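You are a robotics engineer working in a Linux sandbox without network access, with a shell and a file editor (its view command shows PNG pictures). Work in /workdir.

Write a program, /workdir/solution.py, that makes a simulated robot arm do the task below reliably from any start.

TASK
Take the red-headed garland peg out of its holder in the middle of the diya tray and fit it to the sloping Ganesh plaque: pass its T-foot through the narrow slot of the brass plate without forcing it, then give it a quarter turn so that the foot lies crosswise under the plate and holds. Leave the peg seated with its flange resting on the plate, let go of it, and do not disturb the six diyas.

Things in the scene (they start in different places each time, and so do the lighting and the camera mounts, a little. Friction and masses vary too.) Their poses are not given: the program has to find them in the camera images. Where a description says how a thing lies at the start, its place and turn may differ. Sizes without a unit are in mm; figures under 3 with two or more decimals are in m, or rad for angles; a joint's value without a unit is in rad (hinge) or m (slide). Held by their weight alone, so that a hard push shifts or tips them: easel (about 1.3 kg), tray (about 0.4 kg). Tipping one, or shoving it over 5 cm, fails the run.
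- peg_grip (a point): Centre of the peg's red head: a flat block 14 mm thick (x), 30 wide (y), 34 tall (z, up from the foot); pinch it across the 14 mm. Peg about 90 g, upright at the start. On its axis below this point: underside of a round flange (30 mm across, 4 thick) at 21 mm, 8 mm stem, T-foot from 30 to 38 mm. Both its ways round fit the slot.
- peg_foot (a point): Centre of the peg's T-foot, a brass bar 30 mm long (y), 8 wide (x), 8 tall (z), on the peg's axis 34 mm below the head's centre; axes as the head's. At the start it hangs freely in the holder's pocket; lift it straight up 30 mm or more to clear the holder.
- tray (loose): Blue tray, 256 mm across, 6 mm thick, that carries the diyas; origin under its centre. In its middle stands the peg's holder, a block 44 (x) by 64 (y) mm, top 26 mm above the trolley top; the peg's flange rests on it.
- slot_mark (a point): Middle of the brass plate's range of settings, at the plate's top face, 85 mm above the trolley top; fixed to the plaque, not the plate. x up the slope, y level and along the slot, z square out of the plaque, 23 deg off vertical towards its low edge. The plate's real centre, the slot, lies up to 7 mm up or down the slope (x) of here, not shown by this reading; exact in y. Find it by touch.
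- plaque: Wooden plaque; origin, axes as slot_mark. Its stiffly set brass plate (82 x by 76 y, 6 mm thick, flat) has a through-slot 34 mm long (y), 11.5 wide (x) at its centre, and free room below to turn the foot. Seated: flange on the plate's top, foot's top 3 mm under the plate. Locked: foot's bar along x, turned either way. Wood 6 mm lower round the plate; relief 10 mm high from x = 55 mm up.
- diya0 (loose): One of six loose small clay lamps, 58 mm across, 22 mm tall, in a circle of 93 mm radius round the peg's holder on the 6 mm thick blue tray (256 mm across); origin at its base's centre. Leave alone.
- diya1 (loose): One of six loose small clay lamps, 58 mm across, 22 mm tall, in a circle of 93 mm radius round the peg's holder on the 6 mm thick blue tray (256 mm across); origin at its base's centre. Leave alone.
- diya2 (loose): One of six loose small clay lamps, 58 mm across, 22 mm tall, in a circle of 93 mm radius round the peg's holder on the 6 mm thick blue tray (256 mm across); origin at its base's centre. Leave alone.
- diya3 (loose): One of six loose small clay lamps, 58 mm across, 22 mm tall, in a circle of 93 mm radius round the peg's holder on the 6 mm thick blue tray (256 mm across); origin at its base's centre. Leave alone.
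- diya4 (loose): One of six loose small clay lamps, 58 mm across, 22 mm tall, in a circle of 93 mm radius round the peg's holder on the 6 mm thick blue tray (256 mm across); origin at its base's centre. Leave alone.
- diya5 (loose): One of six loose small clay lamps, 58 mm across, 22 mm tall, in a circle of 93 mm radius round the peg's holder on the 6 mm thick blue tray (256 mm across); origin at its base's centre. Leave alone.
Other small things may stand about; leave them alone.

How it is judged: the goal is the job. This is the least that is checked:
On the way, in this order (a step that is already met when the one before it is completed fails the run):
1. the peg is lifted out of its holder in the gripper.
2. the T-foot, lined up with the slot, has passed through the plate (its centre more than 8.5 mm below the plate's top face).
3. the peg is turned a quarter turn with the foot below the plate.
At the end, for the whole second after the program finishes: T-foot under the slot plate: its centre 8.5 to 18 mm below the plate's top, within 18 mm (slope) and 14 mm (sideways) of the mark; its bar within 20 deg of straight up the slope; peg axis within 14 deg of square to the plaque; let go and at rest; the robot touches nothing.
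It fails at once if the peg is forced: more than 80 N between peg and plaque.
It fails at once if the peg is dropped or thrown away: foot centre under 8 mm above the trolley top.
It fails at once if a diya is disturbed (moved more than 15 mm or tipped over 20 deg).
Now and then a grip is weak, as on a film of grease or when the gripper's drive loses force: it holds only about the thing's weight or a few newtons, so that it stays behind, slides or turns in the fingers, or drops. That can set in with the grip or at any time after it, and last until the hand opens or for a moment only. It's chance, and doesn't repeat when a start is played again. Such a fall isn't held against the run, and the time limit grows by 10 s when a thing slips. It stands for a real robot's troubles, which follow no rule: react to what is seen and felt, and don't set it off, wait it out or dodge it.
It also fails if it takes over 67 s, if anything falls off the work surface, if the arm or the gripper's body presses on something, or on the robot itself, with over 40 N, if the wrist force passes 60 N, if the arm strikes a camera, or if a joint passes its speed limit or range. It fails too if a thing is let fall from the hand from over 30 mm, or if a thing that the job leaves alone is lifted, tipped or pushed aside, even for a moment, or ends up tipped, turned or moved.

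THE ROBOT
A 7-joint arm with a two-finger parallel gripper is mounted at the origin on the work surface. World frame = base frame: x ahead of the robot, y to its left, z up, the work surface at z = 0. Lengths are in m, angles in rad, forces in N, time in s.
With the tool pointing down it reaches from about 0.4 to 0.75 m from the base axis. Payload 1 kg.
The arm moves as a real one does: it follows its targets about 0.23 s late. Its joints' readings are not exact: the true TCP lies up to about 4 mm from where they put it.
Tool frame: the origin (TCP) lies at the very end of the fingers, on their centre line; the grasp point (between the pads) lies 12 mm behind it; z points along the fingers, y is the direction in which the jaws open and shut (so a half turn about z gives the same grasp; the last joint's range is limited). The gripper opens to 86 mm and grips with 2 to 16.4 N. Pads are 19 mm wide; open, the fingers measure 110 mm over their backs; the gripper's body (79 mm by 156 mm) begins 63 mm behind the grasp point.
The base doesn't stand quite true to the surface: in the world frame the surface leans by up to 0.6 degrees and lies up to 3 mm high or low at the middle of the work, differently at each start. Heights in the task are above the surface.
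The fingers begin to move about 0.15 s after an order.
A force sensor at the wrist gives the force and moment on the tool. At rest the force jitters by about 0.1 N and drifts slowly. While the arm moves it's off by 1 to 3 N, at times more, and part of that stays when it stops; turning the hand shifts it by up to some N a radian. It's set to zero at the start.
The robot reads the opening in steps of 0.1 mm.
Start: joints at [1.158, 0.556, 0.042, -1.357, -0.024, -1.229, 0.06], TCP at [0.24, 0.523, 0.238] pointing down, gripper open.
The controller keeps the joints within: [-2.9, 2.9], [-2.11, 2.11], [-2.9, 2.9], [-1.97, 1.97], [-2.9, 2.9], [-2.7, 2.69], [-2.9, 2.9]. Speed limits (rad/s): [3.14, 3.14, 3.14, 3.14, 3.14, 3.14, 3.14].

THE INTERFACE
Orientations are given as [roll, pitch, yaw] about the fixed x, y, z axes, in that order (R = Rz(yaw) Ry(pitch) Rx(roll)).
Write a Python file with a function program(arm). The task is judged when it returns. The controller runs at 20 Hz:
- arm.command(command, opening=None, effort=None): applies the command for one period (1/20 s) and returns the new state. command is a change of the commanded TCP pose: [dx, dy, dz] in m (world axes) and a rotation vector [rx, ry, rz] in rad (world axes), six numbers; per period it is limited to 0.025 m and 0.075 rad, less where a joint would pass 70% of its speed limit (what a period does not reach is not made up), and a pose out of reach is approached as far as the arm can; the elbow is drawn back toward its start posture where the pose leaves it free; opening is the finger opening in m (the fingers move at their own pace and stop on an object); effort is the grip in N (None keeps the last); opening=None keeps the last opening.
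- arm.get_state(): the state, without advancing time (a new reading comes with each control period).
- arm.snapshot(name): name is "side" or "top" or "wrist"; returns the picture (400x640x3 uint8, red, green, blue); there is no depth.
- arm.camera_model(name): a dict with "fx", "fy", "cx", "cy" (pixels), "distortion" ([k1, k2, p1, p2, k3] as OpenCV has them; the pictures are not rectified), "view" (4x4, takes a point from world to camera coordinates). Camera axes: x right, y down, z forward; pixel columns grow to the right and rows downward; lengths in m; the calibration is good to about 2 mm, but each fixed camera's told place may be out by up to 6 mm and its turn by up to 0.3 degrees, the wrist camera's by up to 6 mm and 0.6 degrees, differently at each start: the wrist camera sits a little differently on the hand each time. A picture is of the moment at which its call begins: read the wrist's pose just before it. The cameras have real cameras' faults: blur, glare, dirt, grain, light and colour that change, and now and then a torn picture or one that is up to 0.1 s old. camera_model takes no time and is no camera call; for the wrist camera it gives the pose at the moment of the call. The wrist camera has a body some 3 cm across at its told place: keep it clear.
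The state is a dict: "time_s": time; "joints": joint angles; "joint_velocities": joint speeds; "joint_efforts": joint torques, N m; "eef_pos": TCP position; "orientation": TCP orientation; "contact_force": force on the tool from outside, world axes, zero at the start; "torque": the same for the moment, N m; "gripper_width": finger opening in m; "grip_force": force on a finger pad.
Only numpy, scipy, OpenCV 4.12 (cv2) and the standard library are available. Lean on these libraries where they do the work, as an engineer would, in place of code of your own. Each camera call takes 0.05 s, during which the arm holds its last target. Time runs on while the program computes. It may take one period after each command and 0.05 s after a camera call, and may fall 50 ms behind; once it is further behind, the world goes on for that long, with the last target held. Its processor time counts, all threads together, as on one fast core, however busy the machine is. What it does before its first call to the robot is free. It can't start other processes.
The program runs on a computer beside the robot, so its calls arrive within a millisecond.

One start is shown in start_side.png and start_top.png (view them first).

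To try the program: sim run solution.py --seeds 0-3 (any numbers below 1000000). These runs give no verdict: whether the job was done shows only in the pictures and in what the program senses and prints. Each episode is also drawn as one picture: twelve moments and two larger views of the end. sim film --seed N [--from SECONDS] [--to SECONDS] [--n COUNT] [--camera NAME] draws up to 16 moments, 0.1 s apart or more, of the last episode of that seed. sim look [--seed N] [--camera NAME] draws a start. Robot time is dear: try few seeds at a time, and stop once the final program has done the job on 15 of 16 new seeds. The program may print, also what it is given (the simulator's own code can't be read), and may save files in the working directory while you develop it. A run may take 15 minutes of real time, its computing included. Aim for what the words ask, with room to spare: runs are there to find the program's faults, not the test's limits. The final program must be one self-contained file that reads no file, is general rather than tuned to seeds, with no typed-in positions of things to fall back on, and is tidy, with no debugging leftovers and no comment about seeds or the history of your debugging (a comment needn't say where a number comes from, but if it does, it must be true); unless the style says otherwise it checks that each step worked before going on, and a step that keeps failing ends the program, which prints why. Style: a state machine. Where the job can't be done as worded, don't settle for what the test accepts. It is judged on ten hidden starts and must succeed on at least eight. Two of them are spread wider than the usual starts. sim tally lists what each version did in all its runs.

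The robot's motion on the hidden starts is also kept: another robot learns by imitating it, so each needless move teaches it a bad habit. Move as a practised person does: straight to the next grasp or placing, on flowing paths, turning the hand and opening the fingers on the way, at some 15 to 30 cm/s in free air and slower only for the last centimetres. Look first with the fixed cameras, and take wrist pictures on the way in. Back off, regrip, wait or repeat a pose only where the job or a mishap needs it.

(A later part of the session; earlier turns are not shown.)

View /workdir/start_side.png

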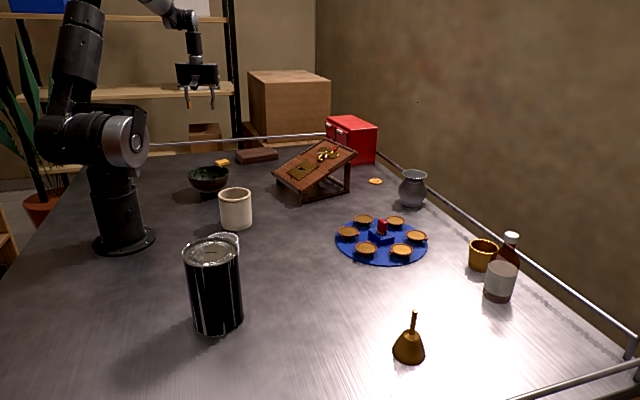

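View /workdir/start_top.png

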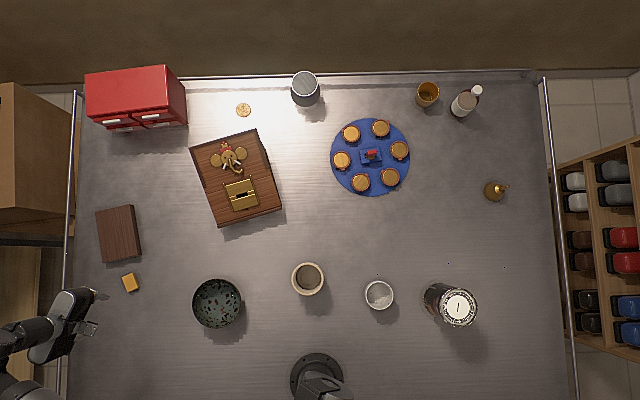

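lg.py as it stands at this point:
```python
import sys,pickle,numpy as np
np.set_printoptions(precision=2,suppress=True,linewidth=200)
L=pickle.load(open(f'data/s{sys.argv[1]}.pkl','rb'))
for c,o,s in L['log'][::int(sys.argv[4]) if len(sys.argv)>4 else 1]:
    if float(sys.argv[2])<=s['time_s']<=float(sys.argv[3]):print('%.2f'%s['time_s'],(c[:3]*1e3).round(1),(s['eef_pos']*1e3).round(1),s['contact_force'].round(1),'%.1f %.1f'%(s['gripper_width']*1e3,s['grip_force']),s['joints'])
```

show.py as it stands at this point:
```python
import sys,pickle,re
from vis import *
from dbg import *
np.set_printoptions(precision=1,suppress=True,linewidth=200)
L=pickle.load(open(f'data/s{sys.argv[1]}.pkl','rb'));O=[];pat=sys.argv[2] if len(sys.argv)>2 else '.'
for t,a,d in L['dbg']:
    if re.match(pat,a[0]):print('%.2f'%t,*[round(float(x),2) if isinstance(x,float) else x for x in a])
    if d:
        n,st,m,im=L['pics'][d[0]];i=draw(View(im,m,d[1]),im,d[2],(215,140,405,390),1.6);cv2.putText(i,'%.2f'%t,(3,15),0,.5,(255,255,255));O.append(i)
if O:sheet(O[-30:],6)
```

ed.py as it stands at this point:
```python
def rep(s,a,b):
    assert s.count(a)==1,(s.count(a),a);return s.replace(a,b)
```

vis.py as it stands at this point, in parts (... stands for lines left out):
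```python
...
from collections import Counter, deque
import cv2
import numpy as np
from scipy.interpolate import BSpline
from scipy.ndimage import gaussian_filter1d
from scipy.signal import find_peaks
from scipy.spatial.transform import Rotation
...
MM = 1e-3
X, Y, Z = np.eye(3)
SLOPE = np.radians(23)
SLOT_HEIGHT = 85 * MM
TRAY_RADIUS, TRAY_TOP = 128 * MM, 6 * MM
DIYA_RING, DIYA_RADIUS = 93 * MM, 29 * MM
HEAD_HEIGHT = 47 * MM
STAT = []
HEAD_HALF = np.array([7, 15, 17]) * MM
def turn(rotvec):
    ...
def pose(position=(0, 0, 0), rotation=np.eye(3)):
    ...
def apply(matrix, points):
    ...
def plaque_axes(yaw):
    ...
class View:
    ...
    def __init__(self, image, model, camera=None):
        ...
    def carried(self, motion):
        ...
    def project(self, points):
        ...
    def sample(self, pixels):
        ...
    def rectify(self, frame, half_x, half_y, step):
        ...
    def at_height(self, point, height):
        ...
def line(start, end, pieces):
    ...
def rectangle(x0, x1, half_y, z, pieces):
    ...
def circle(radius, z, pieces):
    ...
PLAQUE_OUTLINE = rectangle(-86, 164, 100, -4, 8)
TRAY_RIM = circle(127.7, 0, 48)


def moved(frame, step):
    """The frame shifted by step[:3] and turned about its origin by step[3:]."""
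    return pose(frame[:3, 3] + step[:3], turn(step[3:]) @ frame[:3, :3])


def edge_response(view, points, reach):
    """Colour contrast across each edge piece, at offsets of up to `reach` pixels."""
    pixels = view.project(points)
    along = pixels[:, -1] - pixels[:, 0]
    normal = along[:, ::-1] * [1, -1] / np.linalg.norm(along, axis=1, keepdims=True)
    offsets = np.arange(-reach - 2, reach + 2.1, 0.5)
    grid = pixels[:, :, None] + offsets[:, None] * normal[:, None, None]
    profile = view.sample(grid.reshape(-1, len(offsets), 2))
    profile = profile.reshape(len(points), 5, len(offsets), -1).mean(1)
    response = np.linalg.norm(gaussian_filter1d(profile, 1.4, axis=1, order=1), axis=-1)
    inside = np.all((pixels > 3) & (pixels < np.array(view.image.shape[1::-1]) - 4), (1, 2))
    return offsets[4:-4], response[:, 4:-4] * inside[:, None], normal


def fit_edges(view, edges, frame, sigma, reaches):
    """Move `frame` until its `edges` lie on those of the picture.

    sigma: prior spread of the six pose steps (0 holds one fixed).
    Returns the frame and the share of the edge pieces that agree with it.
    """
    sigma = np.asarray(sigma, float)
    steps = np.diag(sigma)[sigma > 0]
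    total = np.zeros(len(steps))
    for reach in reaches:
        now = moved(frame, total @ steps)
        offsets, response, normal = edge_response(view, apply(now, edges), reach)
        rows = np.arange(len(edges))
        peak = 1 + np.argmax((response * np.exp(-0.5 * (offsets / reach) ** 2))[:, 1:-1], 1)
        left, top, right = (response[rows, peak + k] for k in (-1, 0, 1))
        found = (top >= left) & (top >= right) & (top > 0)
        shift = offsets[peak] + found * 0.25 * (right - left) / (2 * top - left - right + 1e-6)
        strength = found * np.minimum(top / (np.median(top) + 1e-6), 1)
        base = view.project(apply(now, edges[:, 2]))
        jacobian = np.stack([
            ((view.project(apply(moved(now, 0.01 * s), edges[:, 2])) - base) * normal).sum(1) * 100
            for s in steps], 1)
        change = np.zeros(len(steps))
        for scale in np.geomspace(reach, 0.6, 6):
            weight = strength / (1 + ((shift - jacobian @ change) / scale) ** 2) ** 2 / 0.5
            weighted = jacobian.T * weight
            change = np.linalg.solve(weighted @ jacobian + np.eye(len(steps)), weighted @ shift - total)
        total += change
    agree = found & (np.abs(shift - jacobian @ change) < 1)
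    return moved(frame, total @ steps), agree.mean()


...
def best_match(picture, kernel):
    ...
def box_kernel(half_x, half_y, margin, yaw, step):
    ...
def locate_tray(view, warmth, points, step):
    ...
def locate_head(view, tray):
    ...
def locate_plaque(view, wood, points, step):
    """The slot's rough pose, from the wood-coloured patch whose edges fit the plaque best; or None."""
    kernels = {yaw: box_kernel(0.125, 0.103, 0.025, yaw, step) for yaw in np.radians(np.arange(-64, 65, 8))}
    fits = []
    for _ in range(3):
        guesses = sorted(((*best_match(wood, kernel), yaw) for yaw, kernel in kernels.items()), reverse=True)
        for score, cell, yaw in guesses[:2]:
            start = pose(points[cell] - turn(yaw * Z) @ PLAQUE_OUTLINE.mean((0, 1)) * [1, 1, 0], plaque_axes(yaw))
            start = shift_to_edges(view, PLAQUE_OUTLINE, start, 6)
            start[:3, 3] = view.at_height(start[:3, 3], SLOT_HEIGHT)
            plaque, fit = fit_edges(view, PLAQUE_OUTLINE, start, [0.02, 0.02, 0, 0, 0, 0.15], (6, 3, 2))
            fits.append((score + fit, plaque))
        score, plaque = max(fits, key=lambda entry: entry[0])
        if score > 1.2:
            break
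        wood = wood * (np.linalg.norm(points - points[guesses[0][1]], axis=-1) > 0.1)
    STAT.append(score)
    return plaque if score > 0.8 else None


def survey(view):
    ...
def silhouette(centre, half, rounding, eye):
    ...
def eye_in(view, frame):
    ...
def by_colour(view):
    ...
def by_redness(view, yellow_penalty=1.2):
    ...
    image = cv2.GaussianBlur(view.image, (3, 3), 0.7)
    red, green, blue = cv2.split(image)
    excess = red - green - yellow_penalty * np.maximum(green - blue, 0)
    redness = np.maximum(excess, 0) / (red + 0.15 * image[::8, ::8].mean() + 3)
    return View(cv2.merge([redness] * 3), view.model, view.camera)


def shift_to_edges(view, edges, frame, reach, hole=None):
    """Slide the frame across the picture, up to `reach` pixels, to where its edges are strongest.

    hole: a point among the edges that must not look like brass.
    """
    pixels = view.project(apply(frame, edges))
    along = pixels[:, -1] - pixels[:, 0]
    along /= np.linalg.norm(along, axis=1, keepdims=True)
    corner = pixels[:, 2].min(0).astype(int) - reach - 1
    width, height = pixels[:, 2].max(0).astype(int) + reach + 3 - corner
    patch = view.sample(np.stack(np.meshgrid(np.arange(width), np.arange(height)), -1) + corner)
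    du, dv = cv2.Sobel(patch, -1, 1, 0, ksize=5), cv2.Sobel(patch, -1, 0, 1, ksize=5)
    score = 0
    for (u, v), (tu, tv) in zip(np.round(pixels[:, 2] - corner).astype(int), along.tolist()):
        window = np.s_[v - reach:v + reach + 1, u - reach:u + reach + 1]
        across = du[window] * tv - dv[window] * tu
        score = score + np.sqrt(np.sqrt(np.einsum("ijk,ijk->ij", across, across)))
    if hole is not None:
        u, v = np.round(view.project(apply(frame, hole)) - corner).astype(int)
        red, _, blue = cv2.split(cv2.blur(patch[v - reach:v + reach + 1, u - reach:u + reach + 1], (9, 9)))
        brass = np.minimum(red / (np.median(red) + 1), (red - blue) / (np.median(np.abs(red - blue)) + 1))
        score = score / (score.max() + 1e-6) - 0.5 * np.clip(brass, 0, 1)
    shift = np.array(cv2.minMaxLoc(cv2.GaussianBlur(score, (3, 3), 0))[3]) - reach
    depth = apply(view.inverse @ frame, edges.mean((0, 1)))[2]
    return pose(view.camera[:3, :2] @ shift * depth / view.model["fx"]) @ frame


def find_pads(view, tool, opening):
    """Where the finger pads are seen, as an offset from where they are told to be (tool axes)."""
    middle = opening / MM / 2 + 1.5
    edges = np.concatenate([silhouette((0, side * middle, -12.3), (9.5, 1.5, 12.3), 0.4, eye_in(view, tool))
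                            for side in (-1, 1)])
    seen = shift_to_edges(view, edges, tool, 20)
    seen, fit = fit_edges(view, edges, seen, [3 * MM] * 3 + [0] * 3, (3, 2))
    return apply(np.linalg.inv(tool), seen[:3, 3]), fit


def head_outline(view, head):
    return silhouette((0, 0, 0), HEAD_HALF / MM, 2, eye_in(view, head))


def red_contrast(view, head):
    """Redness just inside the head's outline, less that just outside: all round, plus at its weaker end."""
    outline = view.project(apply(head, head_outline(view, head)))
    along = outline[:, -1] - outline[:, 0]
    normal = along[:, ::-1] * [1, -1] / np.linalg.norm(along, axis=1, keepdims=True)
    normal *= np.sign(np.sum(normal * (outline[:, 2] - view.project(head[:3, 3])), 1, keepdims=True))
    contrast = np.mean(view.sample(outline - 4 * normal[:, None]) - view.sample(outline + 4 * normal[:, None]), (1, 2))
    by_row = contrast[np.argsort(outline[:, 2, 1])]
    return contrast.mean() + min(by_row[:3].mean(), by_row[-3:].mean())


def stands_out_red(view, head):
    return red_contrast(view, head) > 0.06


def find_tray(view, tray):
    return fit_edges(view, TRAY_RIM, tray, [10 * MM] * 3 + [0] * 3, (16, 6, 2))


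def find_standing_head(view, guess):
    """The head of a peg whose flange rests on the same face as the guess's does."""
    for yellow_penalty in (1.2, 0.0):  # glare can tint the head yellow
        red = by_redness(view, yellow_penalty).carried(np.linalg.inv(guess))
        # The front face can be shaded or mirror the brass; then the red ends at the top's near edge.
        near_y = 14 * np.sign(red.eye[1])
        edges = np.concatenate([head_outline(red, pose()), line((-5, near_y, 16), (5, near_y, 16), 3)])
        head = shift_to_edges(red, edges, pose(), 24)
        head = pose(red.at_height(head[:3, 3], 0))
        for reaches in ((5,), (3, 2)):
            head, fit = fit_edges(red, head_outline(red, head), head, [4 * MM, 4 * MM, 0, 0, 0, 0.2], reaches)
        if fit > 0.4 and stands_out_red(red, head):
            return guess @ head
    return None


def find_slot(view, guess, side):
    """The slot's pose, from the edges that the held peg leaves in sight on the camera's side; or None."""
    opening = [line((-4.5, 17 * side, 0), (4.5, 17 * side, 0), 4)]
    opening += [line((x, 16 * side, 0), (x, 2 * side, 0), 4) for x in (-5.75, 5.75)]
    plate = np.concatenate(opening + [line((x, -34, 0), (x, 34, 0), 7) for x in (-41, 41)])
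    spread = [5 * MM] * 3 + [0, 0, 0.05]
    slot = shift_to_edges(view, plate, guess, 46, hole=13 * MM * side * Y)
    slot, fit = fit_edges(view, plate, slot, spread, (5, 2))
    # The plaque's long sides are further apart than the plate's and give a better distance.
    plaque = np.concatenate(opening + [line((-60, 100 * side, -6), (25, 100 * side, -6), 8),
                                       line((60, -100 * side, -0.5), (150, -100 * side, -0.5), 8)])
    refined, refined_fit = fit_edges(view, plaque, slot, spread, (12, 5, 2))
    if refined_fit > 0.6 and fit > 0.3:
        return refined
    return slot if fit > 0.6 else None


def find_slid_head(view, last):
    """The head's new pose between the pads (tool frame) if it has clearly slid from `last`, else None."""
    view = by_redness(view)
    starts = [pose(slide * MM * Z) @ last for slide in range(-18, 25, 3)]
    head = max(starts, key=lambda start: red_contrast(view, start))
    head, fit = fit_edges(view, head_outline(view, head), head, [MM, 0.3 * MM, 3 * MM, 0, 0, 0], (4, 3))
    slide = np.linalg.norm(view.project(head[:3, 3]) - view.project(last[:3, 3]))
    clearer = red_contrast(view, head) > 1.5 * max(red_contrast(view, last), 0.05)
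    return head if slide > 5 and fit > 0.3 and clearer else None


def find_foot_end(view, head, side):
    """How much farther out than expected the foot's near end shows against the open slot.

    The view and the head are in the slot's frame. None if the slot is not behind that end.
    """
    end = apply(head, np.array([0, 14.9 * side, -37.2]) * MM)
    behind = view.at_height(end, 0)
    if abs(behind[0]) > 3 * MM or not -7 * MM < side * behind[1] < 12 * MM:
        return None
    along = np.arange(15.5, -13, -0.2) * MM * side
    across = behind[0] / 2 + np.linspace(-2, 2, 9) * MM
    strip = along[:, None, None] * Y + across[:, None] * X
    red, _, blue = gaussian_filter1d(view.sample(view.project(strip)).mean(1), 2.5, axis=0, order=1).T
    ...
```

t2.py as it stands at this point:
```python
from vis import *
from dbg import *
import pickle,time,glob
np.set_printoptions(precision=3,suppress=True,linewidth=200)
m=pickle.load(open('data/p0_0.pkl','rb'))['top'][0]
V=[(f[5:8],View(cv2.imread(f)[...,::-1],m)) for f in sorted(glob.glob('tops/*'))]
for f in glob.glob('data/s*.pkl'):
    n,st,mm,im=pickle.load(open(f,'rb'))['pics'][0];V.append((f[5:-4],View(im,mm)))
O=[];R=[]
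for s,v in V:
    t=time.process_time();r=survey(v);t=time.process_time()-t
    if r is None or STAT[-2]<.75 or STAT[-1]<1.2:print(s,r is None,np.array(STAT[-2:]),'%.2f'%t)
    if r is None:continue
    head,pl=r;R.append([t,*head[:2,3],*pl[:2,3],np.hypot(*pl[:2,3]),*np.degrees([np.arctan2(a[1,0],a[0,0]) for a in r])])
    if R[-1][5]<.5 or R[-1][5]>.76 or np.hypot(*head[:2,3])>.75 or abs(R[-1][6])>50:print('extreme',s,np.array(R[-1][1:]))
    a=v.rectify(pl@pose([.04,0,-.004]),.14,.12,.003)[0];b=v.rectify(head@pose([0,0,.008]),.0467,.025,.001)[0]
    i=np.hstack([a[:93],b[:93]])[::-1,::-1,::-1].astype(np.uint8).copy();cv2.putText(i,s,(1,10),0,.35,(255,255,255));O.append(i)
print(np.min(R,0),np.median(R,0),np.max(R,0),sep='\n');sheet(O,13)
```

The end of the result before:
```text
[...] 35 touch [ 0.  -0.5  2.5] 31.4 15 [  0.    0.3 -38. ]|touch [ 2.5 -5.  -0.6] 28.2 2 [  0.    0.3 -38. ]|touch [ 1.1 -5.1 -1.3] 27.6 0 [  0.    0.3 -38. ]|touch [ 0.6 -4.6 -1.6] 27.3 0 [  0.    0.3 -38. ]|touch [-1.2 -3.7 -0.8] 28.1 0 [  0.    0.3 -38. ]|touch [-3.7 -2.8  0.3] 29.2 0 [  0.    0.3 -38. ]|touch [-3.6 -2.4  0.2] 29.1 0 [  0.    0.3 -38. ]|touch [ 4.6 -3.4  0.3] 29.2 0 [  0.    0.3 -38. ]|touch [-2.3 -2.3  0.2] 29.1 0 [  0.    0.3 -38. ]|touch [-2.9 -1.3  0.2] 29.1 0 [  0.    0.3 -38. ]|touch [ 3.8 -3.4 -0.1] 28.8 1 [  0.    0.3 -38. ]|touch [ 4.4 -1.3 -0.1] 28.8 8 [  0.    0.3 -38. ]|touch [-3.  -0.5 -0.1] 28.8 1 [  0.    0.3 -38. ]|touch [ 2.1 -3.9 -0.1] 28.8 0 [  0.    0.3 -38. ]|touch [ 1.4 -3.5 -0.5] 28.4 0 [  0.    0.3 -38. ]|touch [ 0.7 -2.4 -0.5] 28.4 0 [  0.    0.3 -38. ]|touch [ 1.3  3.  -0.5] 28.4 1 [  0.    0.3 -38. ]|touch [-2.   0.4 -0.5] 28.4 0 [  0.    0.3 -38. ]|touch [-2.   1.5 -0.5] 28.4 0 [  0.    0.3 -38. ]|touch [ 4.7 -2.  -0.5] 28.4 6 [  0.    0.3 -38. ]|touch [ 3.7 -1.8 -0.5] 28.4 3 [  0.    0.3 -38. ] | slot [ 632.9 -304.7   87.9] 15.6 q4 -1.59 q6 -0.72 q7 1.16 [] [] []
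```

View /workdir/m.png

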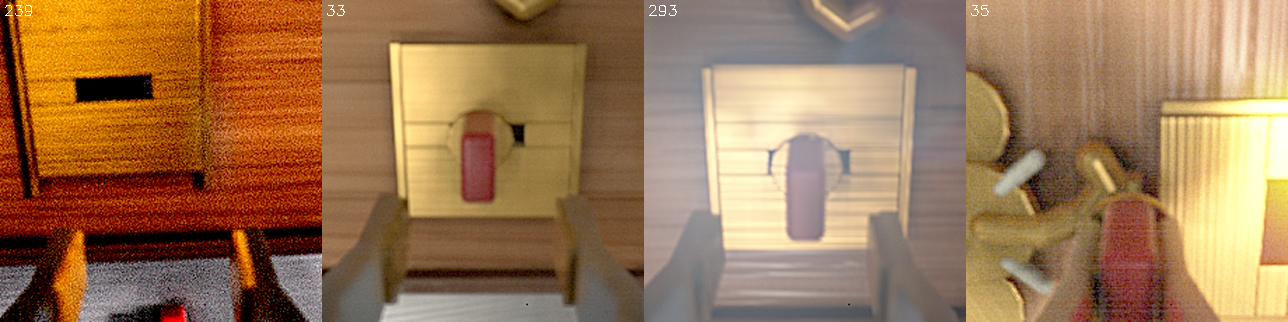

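```bash
cd /workdir; python3 lg.py 239 10 14 3; python3 show.py 239 'head' | tail -3; cp data/s239.pkl data/bad239.pk;  cp data/s35.pkl data/bad35.pk
```

View /workdir/m.png

```text
10.15 [ 0.4 -0.1 -1.1] [631.6 228.  117.5] [-0.5 -0.3 -1.2] 13.9 16.4 [ 0.53  0.73 -0.1  -1.58 -0.28 -0.5  -0.82]
10.30 [ 0.4 -0.  -1. ] [632.2 228.1 115.8] [ 0.1  0.1 -0.9] 13.9 16.4 [ 0.53  0.73 -0.1  -1.58 -0.27 -0.5  -0.82]
10.55 [0. 0. 0.] [634.  228.6 115.9] [-1.9 -0.5  4.2] 13.9 16.4 [ 0.54  0.74 -0.11 -1.58 -0.27 -0.5  -0.83]
10.70 [-0.5  0.1  0.5] [633.7 228.7 115.8] [-1.5 -0.2  2.4] 13.9 16.4 [ 0.54  0.74 -0.11 -1.58 -0.26 -0.5  -0.83]
10.85 [-0.5  0.1  0.5] [632.4 229.  115.3] [ 0.3 -0.   0.4] 13.9 16.4 [ 0.54  0.74 -0.12 -1.58 -0.26 -0.5  -0.83]
11.00 [0. 0. 0.] [630.3 229.7 114.8] [-0.4  0.2 -1.1] 13.9 16.4 [ 0.55  0.74 -0.12 -1.58 -0.25 -0.5  -0.84]
11.15 [0. 0. 0.] [630.2 229.7 117.8] [-0.3 -0.  -0.6] 13.9 16.4 [ 0.55  0.73 -0.12 -1.58 -0.25 -0.5  -0.84]
11.30 [ 0.4 -0.  -1. ] [629.8 229.5 119. ] [-0.   0.1 -0.6] 13.9 16.4 [ 0.55  0.73 -0.13 -1.58 -0.24 -0.5  -0.84]
11.45 [ 0.4 -0.1 -1.1] [629.4 229.1 119.1] [-0.2  0.2 -0.9] 13.9 16.4 [ 0.56  0.73 -0.13 -1.58 -0.24 -0.5  -0.85]
11.60 [ 0.4 -0.  -1. ] [629.9 228.4 119.5] [-0.3  0.2 -0.6] 13.9 16.4 [ 0.56  0.73 -0.13 -1.58 -0.23 -0.5  -0.85]
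11.75 [ 0.4 -0.  -1. ] [630.2 227.9 114.7] [-0.1 -0.7 -0.9] 13.9 16.4 [ 0.56  0.74 -0.14 -1.58 -0.23 -0.49 -0.85]
11.90 [-3.2  0.2  7.6] [633.5 228.8 114.8] [-6.6 -0.6 11.2] 13.9 16.4 [ 0.56  0.74 -0.14 -1.57 -0.23 -0.49 -0.86]
12.15 [0. 0. 0.] [634.5 229.1 114.4] [-1.7 -0.7  5.7] 13.9 16.4 [ 0.56  0.75 -0.14 -1.57 -0.22 -0.49 -0.86]
12.30 [-0.7  0.   1.6] [633.2 229.4 113.9] [-1.3  0.2  3.9] 13.9 16.4 [ 0.56  0.75 -0.15 -1.57 -0.22 -0.49 -0.86]
12.45 [0. 0. 0.] [629.5 229.  113. ] [-1.  -0.7 -1.8] 13.9 16.4 [ 0.56  0.75 -0.15 -1.57 -0.21 -0.5  -0.87]
12.60 [0. 0. 0.] [630.1 229.4 117.8] [-0.6 -0.7 -0.5] 13.9 16.4 [ 0.57  0.74 -0.15 -1.57 -0.21 -0.5  -0.87]
12.75 [0. 0. 0.] [629.9 229.3 119. ] [ 0.2 -0.  -1. ] 13.9 16.4 [ 0.57  0.74 -0.15 -1.57 -0.21 -0.5  -0.87]
12.90 [ 0.4 -0.1 -1.1] [629.6 229.1 119.1] [-0.3 -0.1 -1.1] 13.9 16.4 [ 0.57  0.74 -0.15 -1.57 -0.2  -0.5  -0.87]
13.05 [ 0.4 -0.  -1. ] [629.6 228.4 119.2] [-0.1 -0.2 -1.1] 13.9 16.4 [ 0.57  0.74 -0.16 -1.57 -0.2  -0.5  -0.88]
13.20 [ 0.4 -0.  -1. ] [630.5 228.4 116.9] [ 0.4  0.2 -0.6] 13.9 16.4 [ 0.57  0.74 -0.16 -1.57 -0.2  -0.5  -0.88]
13.35 [-2.2  0.1  5.3] [631.3 228.8 113. ] [-4.9 -0.   7.1] 13.9 16.4 [ 0.57  0.75 -0.16 -1.56 -0.2  -0.49 -0.88]
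13.60 [0. 0. 0.] [632.9 228.7 113.1] [-2.  -0.3  4.1] 13.9 16.4 [ 0.57  0.75 -0.16 -1.56 -0.19 -0.49 -0.88]
13.75 [-0.4 -1.   2.2] [632.8 228.7 113. ] [-0.3  0.   2.8] 13.9 16.4 [ 0.57  0.75 -0.16 -1.56 -0.19 -0.49 -0.89]
13.90 [0. 0. 0.] [630.  227.4 112. ] [-0.2 -0.4 -0.9] 13.9 16.4 [ 0.57  0.75 -0.16 -1.56 -0.19 -0.5  -0.89]
4.30 head [ 577.6 -312.5   51.2] -62.71
34.30 head [634.5 218.2 107.9] -93.54
34.50 head [633.8 223.4 107.5] -92.43
```

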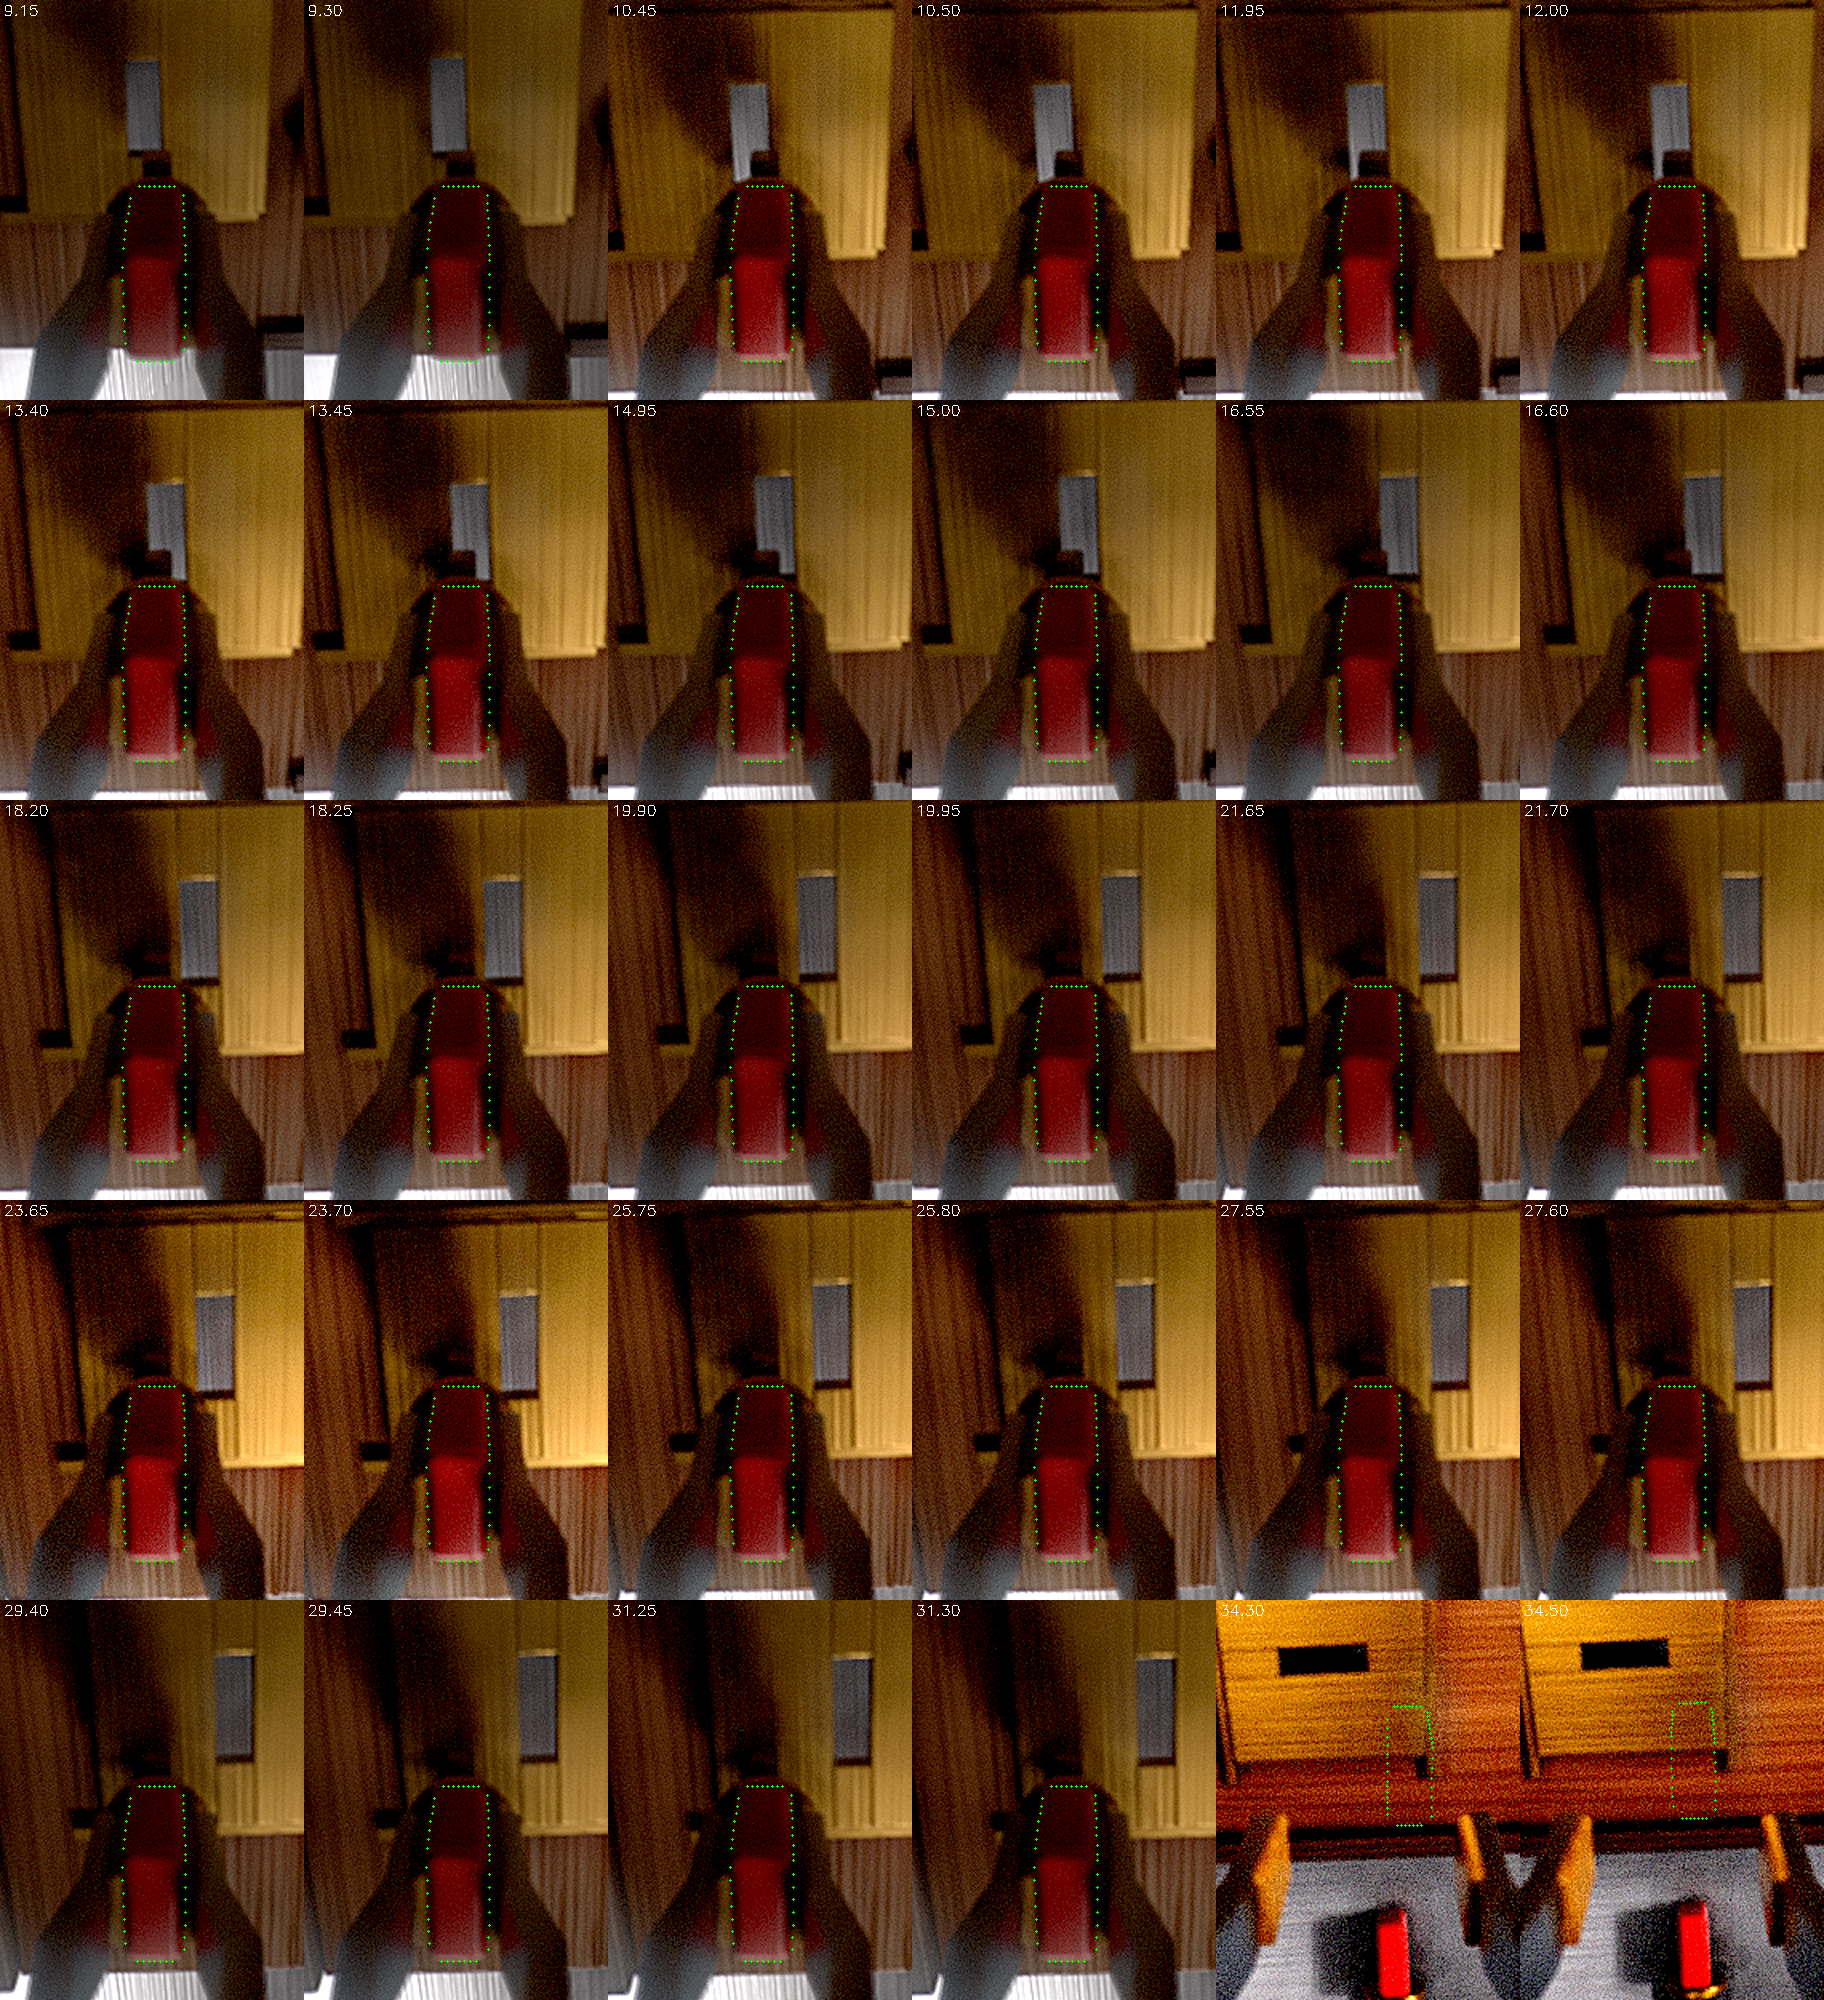

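```bash
cd /workdir; python3 - <<'E'
from ed import rep
s=open('vis.py').read()
a=s.index("def red_contrast");b=s.index("def find_tray")
s=s[:a]+'''def red_across_outline(view, head):
    """Redness just inside and just outside each piece of the head's outline, from the flange end on."""
    outline = view.project(apply(head, head_outline(view, head)))
    outline = outline[np.argsort(outline[:, 2, 1])]
    normal = normals(outline)
    normal *= np.sign(np.sum(normal * (outline[:, 2] - view.project(head[:3, 3])), 1, keepdims=True))
    return [view.sample(outline + pixels * normal[:, None]).mean((1, 2)) for pixels in (-4, 4)]


def red_contrast(view, head):
    """How well the head stands out: the contrast all round plus that at its weaker end."""
    contrast = np.subtract(*red_across_outline(view, head))
    return contrast.mean() + min(contrast[:3].mean(), contrast[-3:].mean())


def red_share(view, head):
    """The share of the outline that is red inside and not outside; the top's far edge counts most."""
    inside, outside = red_across_outline(view, head)
    clear = inside - outside > max(0.25 * np.percentile(inside, 80), 0.04)
    return 0.75 * clear.mean() + 0.25 * clear[-3:].mean()


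'''+s[b:]
s=rep(s,'''    along = pixels[:, -1] - pixels[:, 0]
    normal = along[:, ::-1] * [1, -1] / np.linalg.norm(along, axis=1, keepdims=True)
''','''    normal = normals(pixels)
''')
s=rep(s,'''    along = pixels[:, -1] - pixels[:, 0]
    along /= np.linalg.norm(along, axis=1, keepdims=True)
''','')
s=rep(s,"(tu, tv) in zip(np.round(pixels[:, 2] - corner).astype(int), along.tolist())","(nu, nv) in zip(np.round(pixels[:, 2] - corner).astype(int), normals(pixels).tolist())")
s=rep(s,"du[window] * tv - dv[window] * tu","du[window] * nu + dv[window] * nv")
s=rep(s,"def edge_response",'''def normals(pixels):
    along = pixels[:, -1] - pixels[:, 0]
    return along[:, ::-1] * [1, -1] / (np.linalg.norm(along, axis=1, keepdims=True) + 1e-9)


def edge_response''')
a=s.index("    if hole is not None");b=s.index("    shift = np.array(cv2.minMax");s=s[:a]+s[b:]
s=rep(s,", hole=None","");s=rep(s,'''strongest.

    hole: a point among the edges that must not look like brass.
    """''','strongest."""')
a=s.index("    for yellow_penalty in");b=s.index("def find_slid_head")
s=s[:a]+'''    for yellow_penalty in (1.2, 0.0):  # glare can tint the head yellow
        red = by_redness(view, yellow_penalty).carried(np.linalg.inv(guess))
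        shifted = shift_to_edges(red, head_outline(red, pose()), pose(), 24)
        heads = []
        for head in (pose(), pose(red.at_height(shifted[:3, 3], 0))):
            for reaches in ((6,), (3, 2)):
                head, _ = fit_edges(red, head_outline(red, head), head, [4 * MM, 4 * MM, 0, 0, 0, 0.2], reaches)
            heads.append((red_share(red, head), head))
        share, head = max(heads, key=lambda entry: entry[0])
        STAT.append(share)
        if share > 0.74:
            return guess @ head
    return None


def slot_ends(view, guess, side, tool):
    """Up to three likely slot poses near the guess: patches unlike what lies round three of their sides."""
    flat, points = view.rectify(guess @ pose(13 * MM * side * Y), 0.06, 0.05, MM)
    patch = cv2.blur(np.sqrt(flat + 2), (6, 8))
    left, right, beyond = np.roll(patch, 11, 0), np.roll(patch, -11, 0), np.roll(patch, -8 * side, 1)
    score = np.min([np.linalg.norm(patch - other, axis=-1) for other in (left, right, beyond)], 0)
    score -= 0.5 * np.linalg.norm(beyond - (left + right) / 2, axis=-1)
    u, v = np.moveaxis(view.project(points) - view.project(apply(tool, [15 * MM, 0, 30 * MM])), -1, 0)
    score[(v > -3) & (np.abs(u) < 16 + v)] = 0  # behind the peg and fingers
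    score, points = score[12:-12, 10:-10].copy(), points[12:-12, 10:-10]
    for _ in range(3):
        _, best, _, (column, row) = cv2.minMaxLoc(score)
        if best > 0.5:
            yield pose(points[row, column] - 13 * MM * side * guess[:3, 1], guess[:3, :3])
        cv2.circle(score, (column, row), 8, 0, -1)


def find_slot(view, guess, side, tool):
    """The slot's pose, from the edges that the held peg leaves in sight on the camera's side; or None."""
    opening = [line((-4.5, 17 * side, 0), (4.5, 17 * side, 0), 4)]
    opening += [line((x, 16 * side, 0), (x, 2 * side, 0), 4) for x in (-5.75, 5.75)]
    plate = np.concatenate(opening + [line((x, -34, 0), (x, 34, 0), 7) for x in (-41, 41)])
    plaque = np.concatenate(opening + [line((-60, 100 * side, -6), (25, 100 * side, -6), 8),
                                       line((60, -100 * side, -0.5), (150, -100 * side, -0.5), 8)])
    spread = [5 * MM] * 3 + [0, 0, 0.05]
    for start in slot_ends(view, guess, side, tool):
        start[:3, 3] = view.at_height(start[:3, 3], guess[2, 3])
        slot, fit = fit_edges(view, plate, start, spread, (6, 3, 2))
        if fit > 0.4:
            # The plaque's long sides are further apart than the plate's and give a better distance.
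            refined, refined_fit = fit_edges(view, plaque, slot, spread, (12, 5, 2))
            agrees = np.linalg.norm(view.project(refined[:3, 3]) - view.project(slot[:3, 3])) < 2.5
            if refined_fit > 0.6 and agrees:
                return refined
            if fit > 0.65:
                return slot
    return None


'''+s[b:]
open('vis.py','w').write(s)
E
cat > reg.py <<'E'
import pickle,sys,time,glob
from vis import *
inv=np.linalg.inv;np.set_printoptions(precision=1,suppress=True,linewidth=200);rng=np.random.default_rng(0);TT=[];TH=[]
for f in sorted(glob.glob('data/s*.pkl')):
  L=pickle.load(open(f,'rb'));D=L['dbg'];n,st,m,im=L['pics'][0];h0,p0=survey(View(im,m));s=f[6:-4]
  off=np.median([a[1] for t,a,d in D if a[0]=='pads' and a[2]>.24][-7:],0)*MM
  def vw(p):
    n,st,m,im=p;T=pose(st['eef_pos'],Rotation.from_euler('xyz',st['orientation']).as_matrix());return View(im,m).carried(pose(-T[:3,:3]@off)),T
  at=lambda t:vw(min(L['pics'],key=lambda p:abs(p[1]['time_s']+.05-t)))
  R=[]
  for p in L['pics'][1:]:
    v,T=vw(p);side=int(np.sign(T[:3,0]@p0[:3,1]));l=(inv(p0)@T)[:3,3]
    if p[1]['gripper_width']>.02 or not(-.06<side*l[1]<.03 and l[2]>.04) or len(R)>=8:continue
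    g=pose([*rng.uniform(-.025,.025,2),0])@p0;t=time.process_time();sl=find_slot(v,g,side,T);TT.append(time.process_time()-t);R.append([np.nan]*3 if sl is None else (inv(p0)@sl)[:3,3]/MM)
  R=np.array(R);md=np.nanmedian(R,0);out=f'{s} slot {md[:2]} {np.linalg.norm((R-md)[:,:2],axis=1)}'
  def H(v,g):
    t=time.process_time();k=len(STAT);h=find_standing_head(v,g);TH.append(time.process_time()-t);return h,int(max(STAT[k:])*100)
  A=[(t,a) for t,a,d in D if a[0]=='tray'][:7];P=[];N=[]
  for t,a in A:
    v,T=at(t);g=pose(a[1]*MM+Z*.041,h0[:3,:3]);h,q=H(v,g);P.append(q)
  for tw in (-.9,-.5,.5,.9,1.57):
    h2,q=H(v,g@pose(rotation=turn(Z*tw)));N.append(str(q)+('' if h2 is None else '(%d)'%np.degrees(np.arccos(min(1,abs(h2[:3,0]@(g if h is None else h)[:3,0]))))))
  sl=p0@pose(md*MM);S=[a for t,a,d in D if a[0]=='slot'][-1];sl[:3,:3]=plaque_axes(np.radians(S[2]));E=[];EN=[]
  for p in L['pics'][-3:]:
    if p[1]['gripper_width']<.02:continue
    v,T=vw(p);h,q=H(v,sl@pose(Z*.021,turn(Z*1.57)));E.append(str(q)+('' if h is None else '(%.0f)'%((inv(sl)@h)[0,3]/MM)))
    EN+=[H(v,sl@pose(d,turn(Z*1.57)))[1] for d in ([-.02,.035,.021],[-.02,-.04,.021])]
  print(out,'| head',P,'wrong',*N,'| end',*E,'neg',max(EN+[0]))
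print(np.percentile(TT,[50,100])*1e3,np.percentile(TH,[10,100])*1e3)
E
python3 reg.py
```

```text
113 slot [-24.6  -2.1] [ 0.5  0.5  0.   0.1  0.6  0.7 99.7  0.5] | head [100, 70, 87, 100, 100, 100, 100] wrong 58 91(23) 66 45 50 | end 58 41 62 neg 25
12 slot [-10.5   0.4] [0.8 0.4 0.6 0.2 0.3 0.  0.3] | head [70, 66, 75, 83, 70, 79, 95] wrong 62 91(23) 79(21) 58 50 | end 62 100(2) 87(1) neg 45
123 slot [-9.  -6.1] [ 0.6  0.6 25.   0.1  1.6  0.1  0.2  5.3] | head [100, 100, 100, 100, 100, 100, 100] wrong 54 91(22) 50 29 50 | end 100(3) 100(2) 100(3) neg 45
149 slot [-3.3  2.4] [0.8 0.4 0.4 0.3 0.6 8.8 9.5 5.2] | head [79, 83, 87, 87, 87, 87, 75] wrong 33 50 75(13) 41 50 | end 100(4) 100(4) 100(5) neg 62
157 slot [-10.8   8.2] [ 1.   0.6  0.1 41.3  0.1  0.3  0.3  0.3] | head [100, 100, 100, 100, 100, 100, 100] wrong 58 66 75(13) 45 50 | end 95(1) 95(1) 100(1) neg 50
2 slot [-11.2  -5.8] [0.5 0.5 0.  0.1 0.  0.  0.1 1.2] | head [100, 100, 100, 100, 100, 100, 100] wrong 41 58 87(12) 45 50 | end 100(2) 100(-0) 100(2) neg 54
20 slot [-11.2  11.3] [1.7 1.3 0.7 0.  0.3 0.3 0.1] | head [29, 54, 75, 70, 75, 70, 79] wrong 41 87(22) 83(9) 66 45 | end 79(2) 83(2) 87(1) neg 75
21 slot [-16.7  -5.4] [0.4 0.3 0.2 0.1 0.  0.1 0.1] | head [87, 91, 100, 100, 100, 100, 100] wrong 62 91(22) 66 58 50 | end 100(-1) 100(1) 100(0) neg 58
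22 slot [-12.1   5.9] [1.1 0.8 0.2 0.2 0.2 0.4] | head [75, 75, 83, 83, 83, 87, 91] wrong 45 70 95(14) 66 50 | end 100(-0) 100(-1) 100(-1) neg 58
23 slot [-12.8   4.8] [nan 0.  0.3 1.3 0.1 1.1 0.4 0. ] | head [37, 45, 100, 100, 100, 100, 100] wrong 54 83(25) 70 54 50 | end 100(-1) 100(1) 100(-0) neg 37
239 slot [-7.2  7.4] [ 0.7  0.2  1.2 88.7  nan  0.   nan] | head [91, 100, 87, 100, 83, 79, 83] wrong 58 62 87(13) 58 50 | end 37 37 37 neg 41
24 slot [-6.6 -3.3] [1.4 2.1 1.3 2.  1.8 nan 2.2 4.2] | head [83, 45, 100, 100, 100, 100, 100] wrong 62 83(21) 87(19) 54 54 | end 100(-0) 100(-0) 100(-0) neg 54
25 slot [0.  2.3] [1.4 0.  1.6 6.3 4.6 1.5 1.9] | head [79, 100, 100, 100, 100, 100, 100] wrong 50 66 75(17) 70 50 | end 100(1) 100(1) 100(1) neg 45
26 slot [-20.4  -1.7] [1.4 0.4 0.3 0.  0.1 0.2 0.3] | head [70, 50, 100, 100, 100, 100, 100] wrong 62 66 62 37 50 | end 100(1) 100(-0) 100(1) neg 62
27 slot [-5.3  4.4] [0.1 0.3 0.2 0.1 nan 0.2 0.1] | head [100, 100, 100, 100, 100, 100, 100] wrong 58 83(18) 87(22) 54 41 | end 100(-0) 100(-1) 100(-1) neg 54
28 slot [ 6.4 -7.2] [ 0.5  0.2 22.9  0.1  0.2  0.1 48.3 54.4] | head [75, 100, 100, 100, 100, 100, 100] wrong 54 70 79(8) 58 50 | end 100(-1) 100(-0) 100(-0) neg 41
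29 slot [-4.8  0.7] [ 1.3  0.7 79.9  0.2  0.8  0.7  0.   0.1] | head [66, 66, 100, 100, 100, 100, 100] wrong 37 75(24) 66 58 50 | end 100(0) 100(-0) 100(0) neg 62
293 slot [-6.8 -1.3] [0.4 0.8 0.6 0.  0.7 0.4 0.5] | head [100, 100, 100, 100, 100, 100, 100] wrong 62 87(25) 75(21) 54 50 | end 91(0) 100(-0) 100(-0) neg 37
30 slot [2.2 3. ] [1.  0.5 0.1 0.1 0.4 nan 0.5] | head [100, 100, 100, 100, 100, 100, 100] wrong 33 70 66 50 50 | end 100(-1) 100(-1) 100(-0) neg 45
31 slot [-15.9   3.1] [ 1.5  1.   0.   0.   0.4  0.7 38.   nan] | head [87, 91, 100, 91, 91, 100, 100] wrong 58 79(18) 66 58 50 | end 100(0) 100(1) 100(0) neg 66
32 slot [-4.  -3.7] [1.2 0.5 0.3 0.1 0.2 0.2 0.2 2.5] | head [45, 100, 100, 100, 100, 100, 100] wrong 41 91(24) 79(9) 54 50 | end 91(2) 87(2) 87(3) neg 62
33 slot [-4.1  2.7] [0.6 0.3 0.1 0.1 0.1 0.2 nan 0.3] | head [58, 100, 100, 100, 100, 100, 100] wrong 41 54 70 45 50 | end 95(1) 87(3) 91(1) neg 37
34 slot [-3.8  5.6] [0.4 0.5 0.  0.1 0.4 0.  0.1 0.5] | head [45, 54, 100, 100, 100, 100, 100] wrong 62 62 75(14) 54 50 | end 100(-1) 100(-1) 100(0) neg 45
35 slot [-1.4  3.8] [48.8  1.3  0.7  0.9 38.4  0.8] | head [100, 100, 95, 95, 95, 95, 95] wrong 62 66 75(26) 50 50 | end neg 0
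36 slot [-11.1   5.4] [8.7 0.5 0.3 0.2 0.2 0.  0.1 0.1] | head [100, 100, 100, 100, 100, 100, 100] wrong 45 62 87(19) 58 50 | end 100(0) 100(0) 100(0) neg 58
5 slot [-1.6  1.4] [0.5 0.7 0.6 0.1 0.1 0.1 0.3 0.4] | head [100, 100, 100, 100, 100, 100, 100] wrong 54 91(23) 75(19) 58 50 | end 95(-1) neg 50
[12.8 35. ] [15.3 55.4]
```

```bash
cd /workdir; python3 - <<'E'
from ed import rep
s=open('vis.py').read()
s=rep(s,"agree.mean()","agree");s=rep(s,"Returns the frame and the share of the edge pieces that agree with it.","Returns the frame and which of the edge pieces agree with it.")
s=rep(s,"(score + fit, plaque)","(score + fit.mean(), plaque)")
s=rep(s,"seen[:3, 3]), fit","seen[:3, 3]) if fit.mean() > 0.24 else None")
s=rep(s,"are told to be (tool axes).","are told to be (tool axes); or None.")
s=rep(s,"    return fit_edges(view, TRAY_RIM, tray, [10 * MM] * 3 + [0] * 3, (16, 6, 2))","    tray, fit = fit_edges(view, TRAY_RIM, tray, [10 * MM] * 3 + [0] * 3, (16, 6, 2))\n    return tray if fit.mean() > 0.25 else None")
s=rep(s,"slide > 5 and fit > 0.3","slide > 5 and fit.mean() > 0.3")
a=s.index("        if fit > 0.4:\n            # The plaque");b=s.index("def find_slid_head")
s=s[:a]+'''        if fit.mean() > 0.4 and fit[12:19].any() and fit[19:].any():
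            # The plaque's long sides confirm the find and, being further apart, give a better distance.
            refined, fit = fit_edges(view, plaque, slot, spread, (12, 5, 2))
            change = np.abs(apply(np.linalg.inv(slot), refined[:3, 3]))
            if fit[:4].sum() >= 3 and fit[12:].sum() >= 7 and np.all(change < np.array([1.5, 4, 8]) * MM):
                return refined
    return None


'''+s[b:]
s=rep(s,'''    for _ in range(3):
        _, best, _, (column, row) = cv2.minMaxLoc(score)
        if best > 0.5:''','''    least = max(0.5, 0.5 * score.max())
    for _ in range(3):
        _, best, _, (column, row) = cv2.minMaxLoc(score)
        if best > least:''')
a=s.index("def find_standing_head");b=s.index("def slot_ends")
s=s[:a]+'''def fit_standing_head(red, head):
    for reaches in ((6,), (3, 2)):
        head, _ = fit_edges(red, head_outline(red, head), head, [4 * MM, 4 * MM, 0, 0, 0, 0.2], reaches)
    return head


def find_standing_head(view, guess, least_share):
    """The head of a peg whose flange rests on the same face as the guess's does; or None."""
    for yellow_penalty in (1.2, 0.0):  # glare can tint the head yellow
        red = by_redness(view, yellow_penalty).carried(np.linalg.inv(guess))
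        head = fit_standing_head(red, pose())
        if red_share(red, head) < 0.95:
            start = max((pose(rotation=turn(yaw * Z)) for yaw in np.radians(np.arange(-60, 61, 15))),
                        key=lambda turned: red_contrast(red, turned))
            start = shift_to_edges(red, head_outline(red, start), start, 20)
            start[:3, 3] = red.at_height(start[:3, 3], 0)
            head = max(head, fit_standing_head(red, start), key=lambda fitted: red_share(red, fitted))
        STAT.append(red_share(red, head))
        if red_share(red, head) > least_share:
            return guess @ head
    return None


'''+s[b:]
open('vis.py','w').write(s)
E
sed -i 's/find_standing_head(v,g)/find_standing_head(v,g,.64)/' reg.py; python3 reg.py
```

```text
113 slot [-24.3  -1.6] [nan nan nan nan nan 0.2 nan 0.2] | head [100, 83, 70, 100, 100, 100, 100] wrong 100(1) 100(0) 100(0) 100(0) 91(24) | end 41 54 54 neg 25
12 slot [-10.5   0.3] [0.7 0.3 0.5 0.2 0.4 0.1 0.2] | head [75, 83, 75, 83, 70, 79, 95] wrong 95(2) 95(0) 95(0) 95(0) 83(28) | end 62 100(2) 87(1) neg 45
123 slot [-9.4 -5. ] [nan 0.7 0.4 0.8 1.  nan 1.4 nan] | head [100, 100, 100, 100, 100, 100, 100] wrong 100(2) 100(0) 100(0) 100(2) 62 | end 100(0) 100(0) 100(0) neg 29
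149 slot [-3.1 -2.1] [ nan  4.3 12.4  5.3  nan  4.4  nan  nan] | head [79, 83, 87, 87, 87, 87, 75] wrong 79(3) 75(0) 75(0) 75(0) 54 | end 58 58 58 neg 37
157 slot [-10.5   7.4] [nan 0.3 nan nan 0.7 nan nan 0.3] | head [100, 100, 100, 100, 100, 100, 100] wrong 100(1) 100(0) 100(0) 100(1) 70(26) | end 100(-0) 100(-0) 87(2) neg 41
2 slot [-11.4  -4.8] [nan nan 0.3 nan 0.  nan nan 0.2] | head [100, 100, 100, 100, 100, 100, 100] wrong 100(0) 100(2) 100(0) 100(0) 70(15) | end 66(3) 66(3) 66(3) neg 54
20 slot [-11.2  11.3] [nan 1.3 0.7 0.1 0.2 0.2 0.1] | head [54, 58, 75, 75, 75, 75, 79] wrong 79(0) 70(10) 70(11) 79(0) 66(30) | end 79(2) 87(2) 87(1) neg 70
21 slot [-16.8  -5.3] [nan 0.2 0.2 0.1 0.1 0.1 0.1] | head [87, 91, 100, 100, 100, 100, 100] wrong 100(3) 100(0) 100(0) 100(2) 70(22) | end 100(-1) 100(1) 100(-1) neg 54
22 slot [-12.    5.9] [1.1 nan 0.2 nan 0.1 0.3] | head [75, 75, 83, 83, 83, 87, 91] wrong 87(8) 79(18) 95(14) 75(14) 79(20) | end 100(-0) 100(-1) 100(-1) neg 62
23 slot [-12.5   5.1] [nan 0.4 0.2 1.6 0.1 1.3 0.  0.3] | head [62, 50, 100, 100, 100, 100, 100] wrong 100(0) 100(0) 100(0) 100(0) 70(15) | end 100(1) 75(-2) 100(1) neg 58
239 slot [-7.   7.6] [ nan  0.4  1.1  nan  nan 55.5  0.4] | head [91, 100, 91, 100, 91, 95, 87] wrong 87(2) 87(0) 87(0) 91(3) 70(8) | end 37 37 37 neg 33
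24 slot [-5.2 -3.9] [nan nan  0. nan nan nan nan nan] | head [83, 58, 100, 100, 100, 100, 100] wrong 100(0) 100(3) 100(3) 100(4) 66(19) | end 100(-0) 100(-0) 100(-0) neg 25
25 slot [0.2 3.7] [nan 1.4 0.2 0.9 nan nan 0.2] | head [79, 100, 100, 100, 100, 100, 100] wrong 100(2) 100(2) 100(1) 100(0) 70(18) | end 100(1) 100(1) 100(-0) neg 37
26 slot [-21.4  -2.6] [ 0. nan nan nan nan nan nan] | head [83, 50, 100, 100, 100, 100, 100] wrong 100(0) 100(0) 100(0) 100(0) 58 | end 100(-0) 100(-0) 100(-0) neg 66
27 slot [-5.1  4.6] [nan nan nan nan nan  0. nan] | head [100, 100, 100, 100, 100, 100, 100] wrong 100(1) 100(1) 100(1) 100(0) 70(19) | end 100(-4) 100(-4) 100(-4) neg 16
/workdir/reg.py:15: RuntimeWarning: All-NaN slice encountered
  R=np.array(R);md=np.nanmedian(R,0);out=f'{s} slot {md[:2]} {np.linalg.norm((R-md)[:,:2],axis=1)}'
Traceback (most recent call last):
  File "/workdir/reg.py", line 26, in <module>
    v,T=vw(p);h,q=H(v,sl@pose(Z*.021,turn(Z*1.57)));E.append(str(q)+('' if h is None else '(%.0f)'%((inv(sl)@h)[0,3]/MM)))
                  ~^^^^^^^^^^^^^^^^^^^^^^^^^^^^^^^^
  File "/workdir/reg.py", line 17, in H
    t=time.process_time();k=len(STAT);h=find_standing_head(v,g,.64);TH.append(time.process_time()-t);return h,int(max(STAT[k:])*100)
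                                        ~~~~~~~~~~~~~~~~~~^^^^^^^^^
  File "/workdir/vis.py", line 348, in find_standing_head
    head = fit_standing_head(red, pose())
  File "/workdir/vis.py", line 340, in fit_standing_head
    head, _ = fit_edges(red, head_outline(red, head), head, [4 * MM, 4 * MM, 0, 0, 0, 0.2], reaches)
                             ~~~~~~~~~~~~^^^^^^^^^^^
  File "/workdir/vis.py", line 308, in head_outline
    return silhouette((0, 0, 0), HEAD_HALF / MM, 2, eye_in(view, head))
  File "/workdir/vis.py", line 257, in silhouette
    return np.concatenate(edges)
           ~~~~~~~~~~~~~~^^^^^^^
ValueError: need at least one array to concatenate
```

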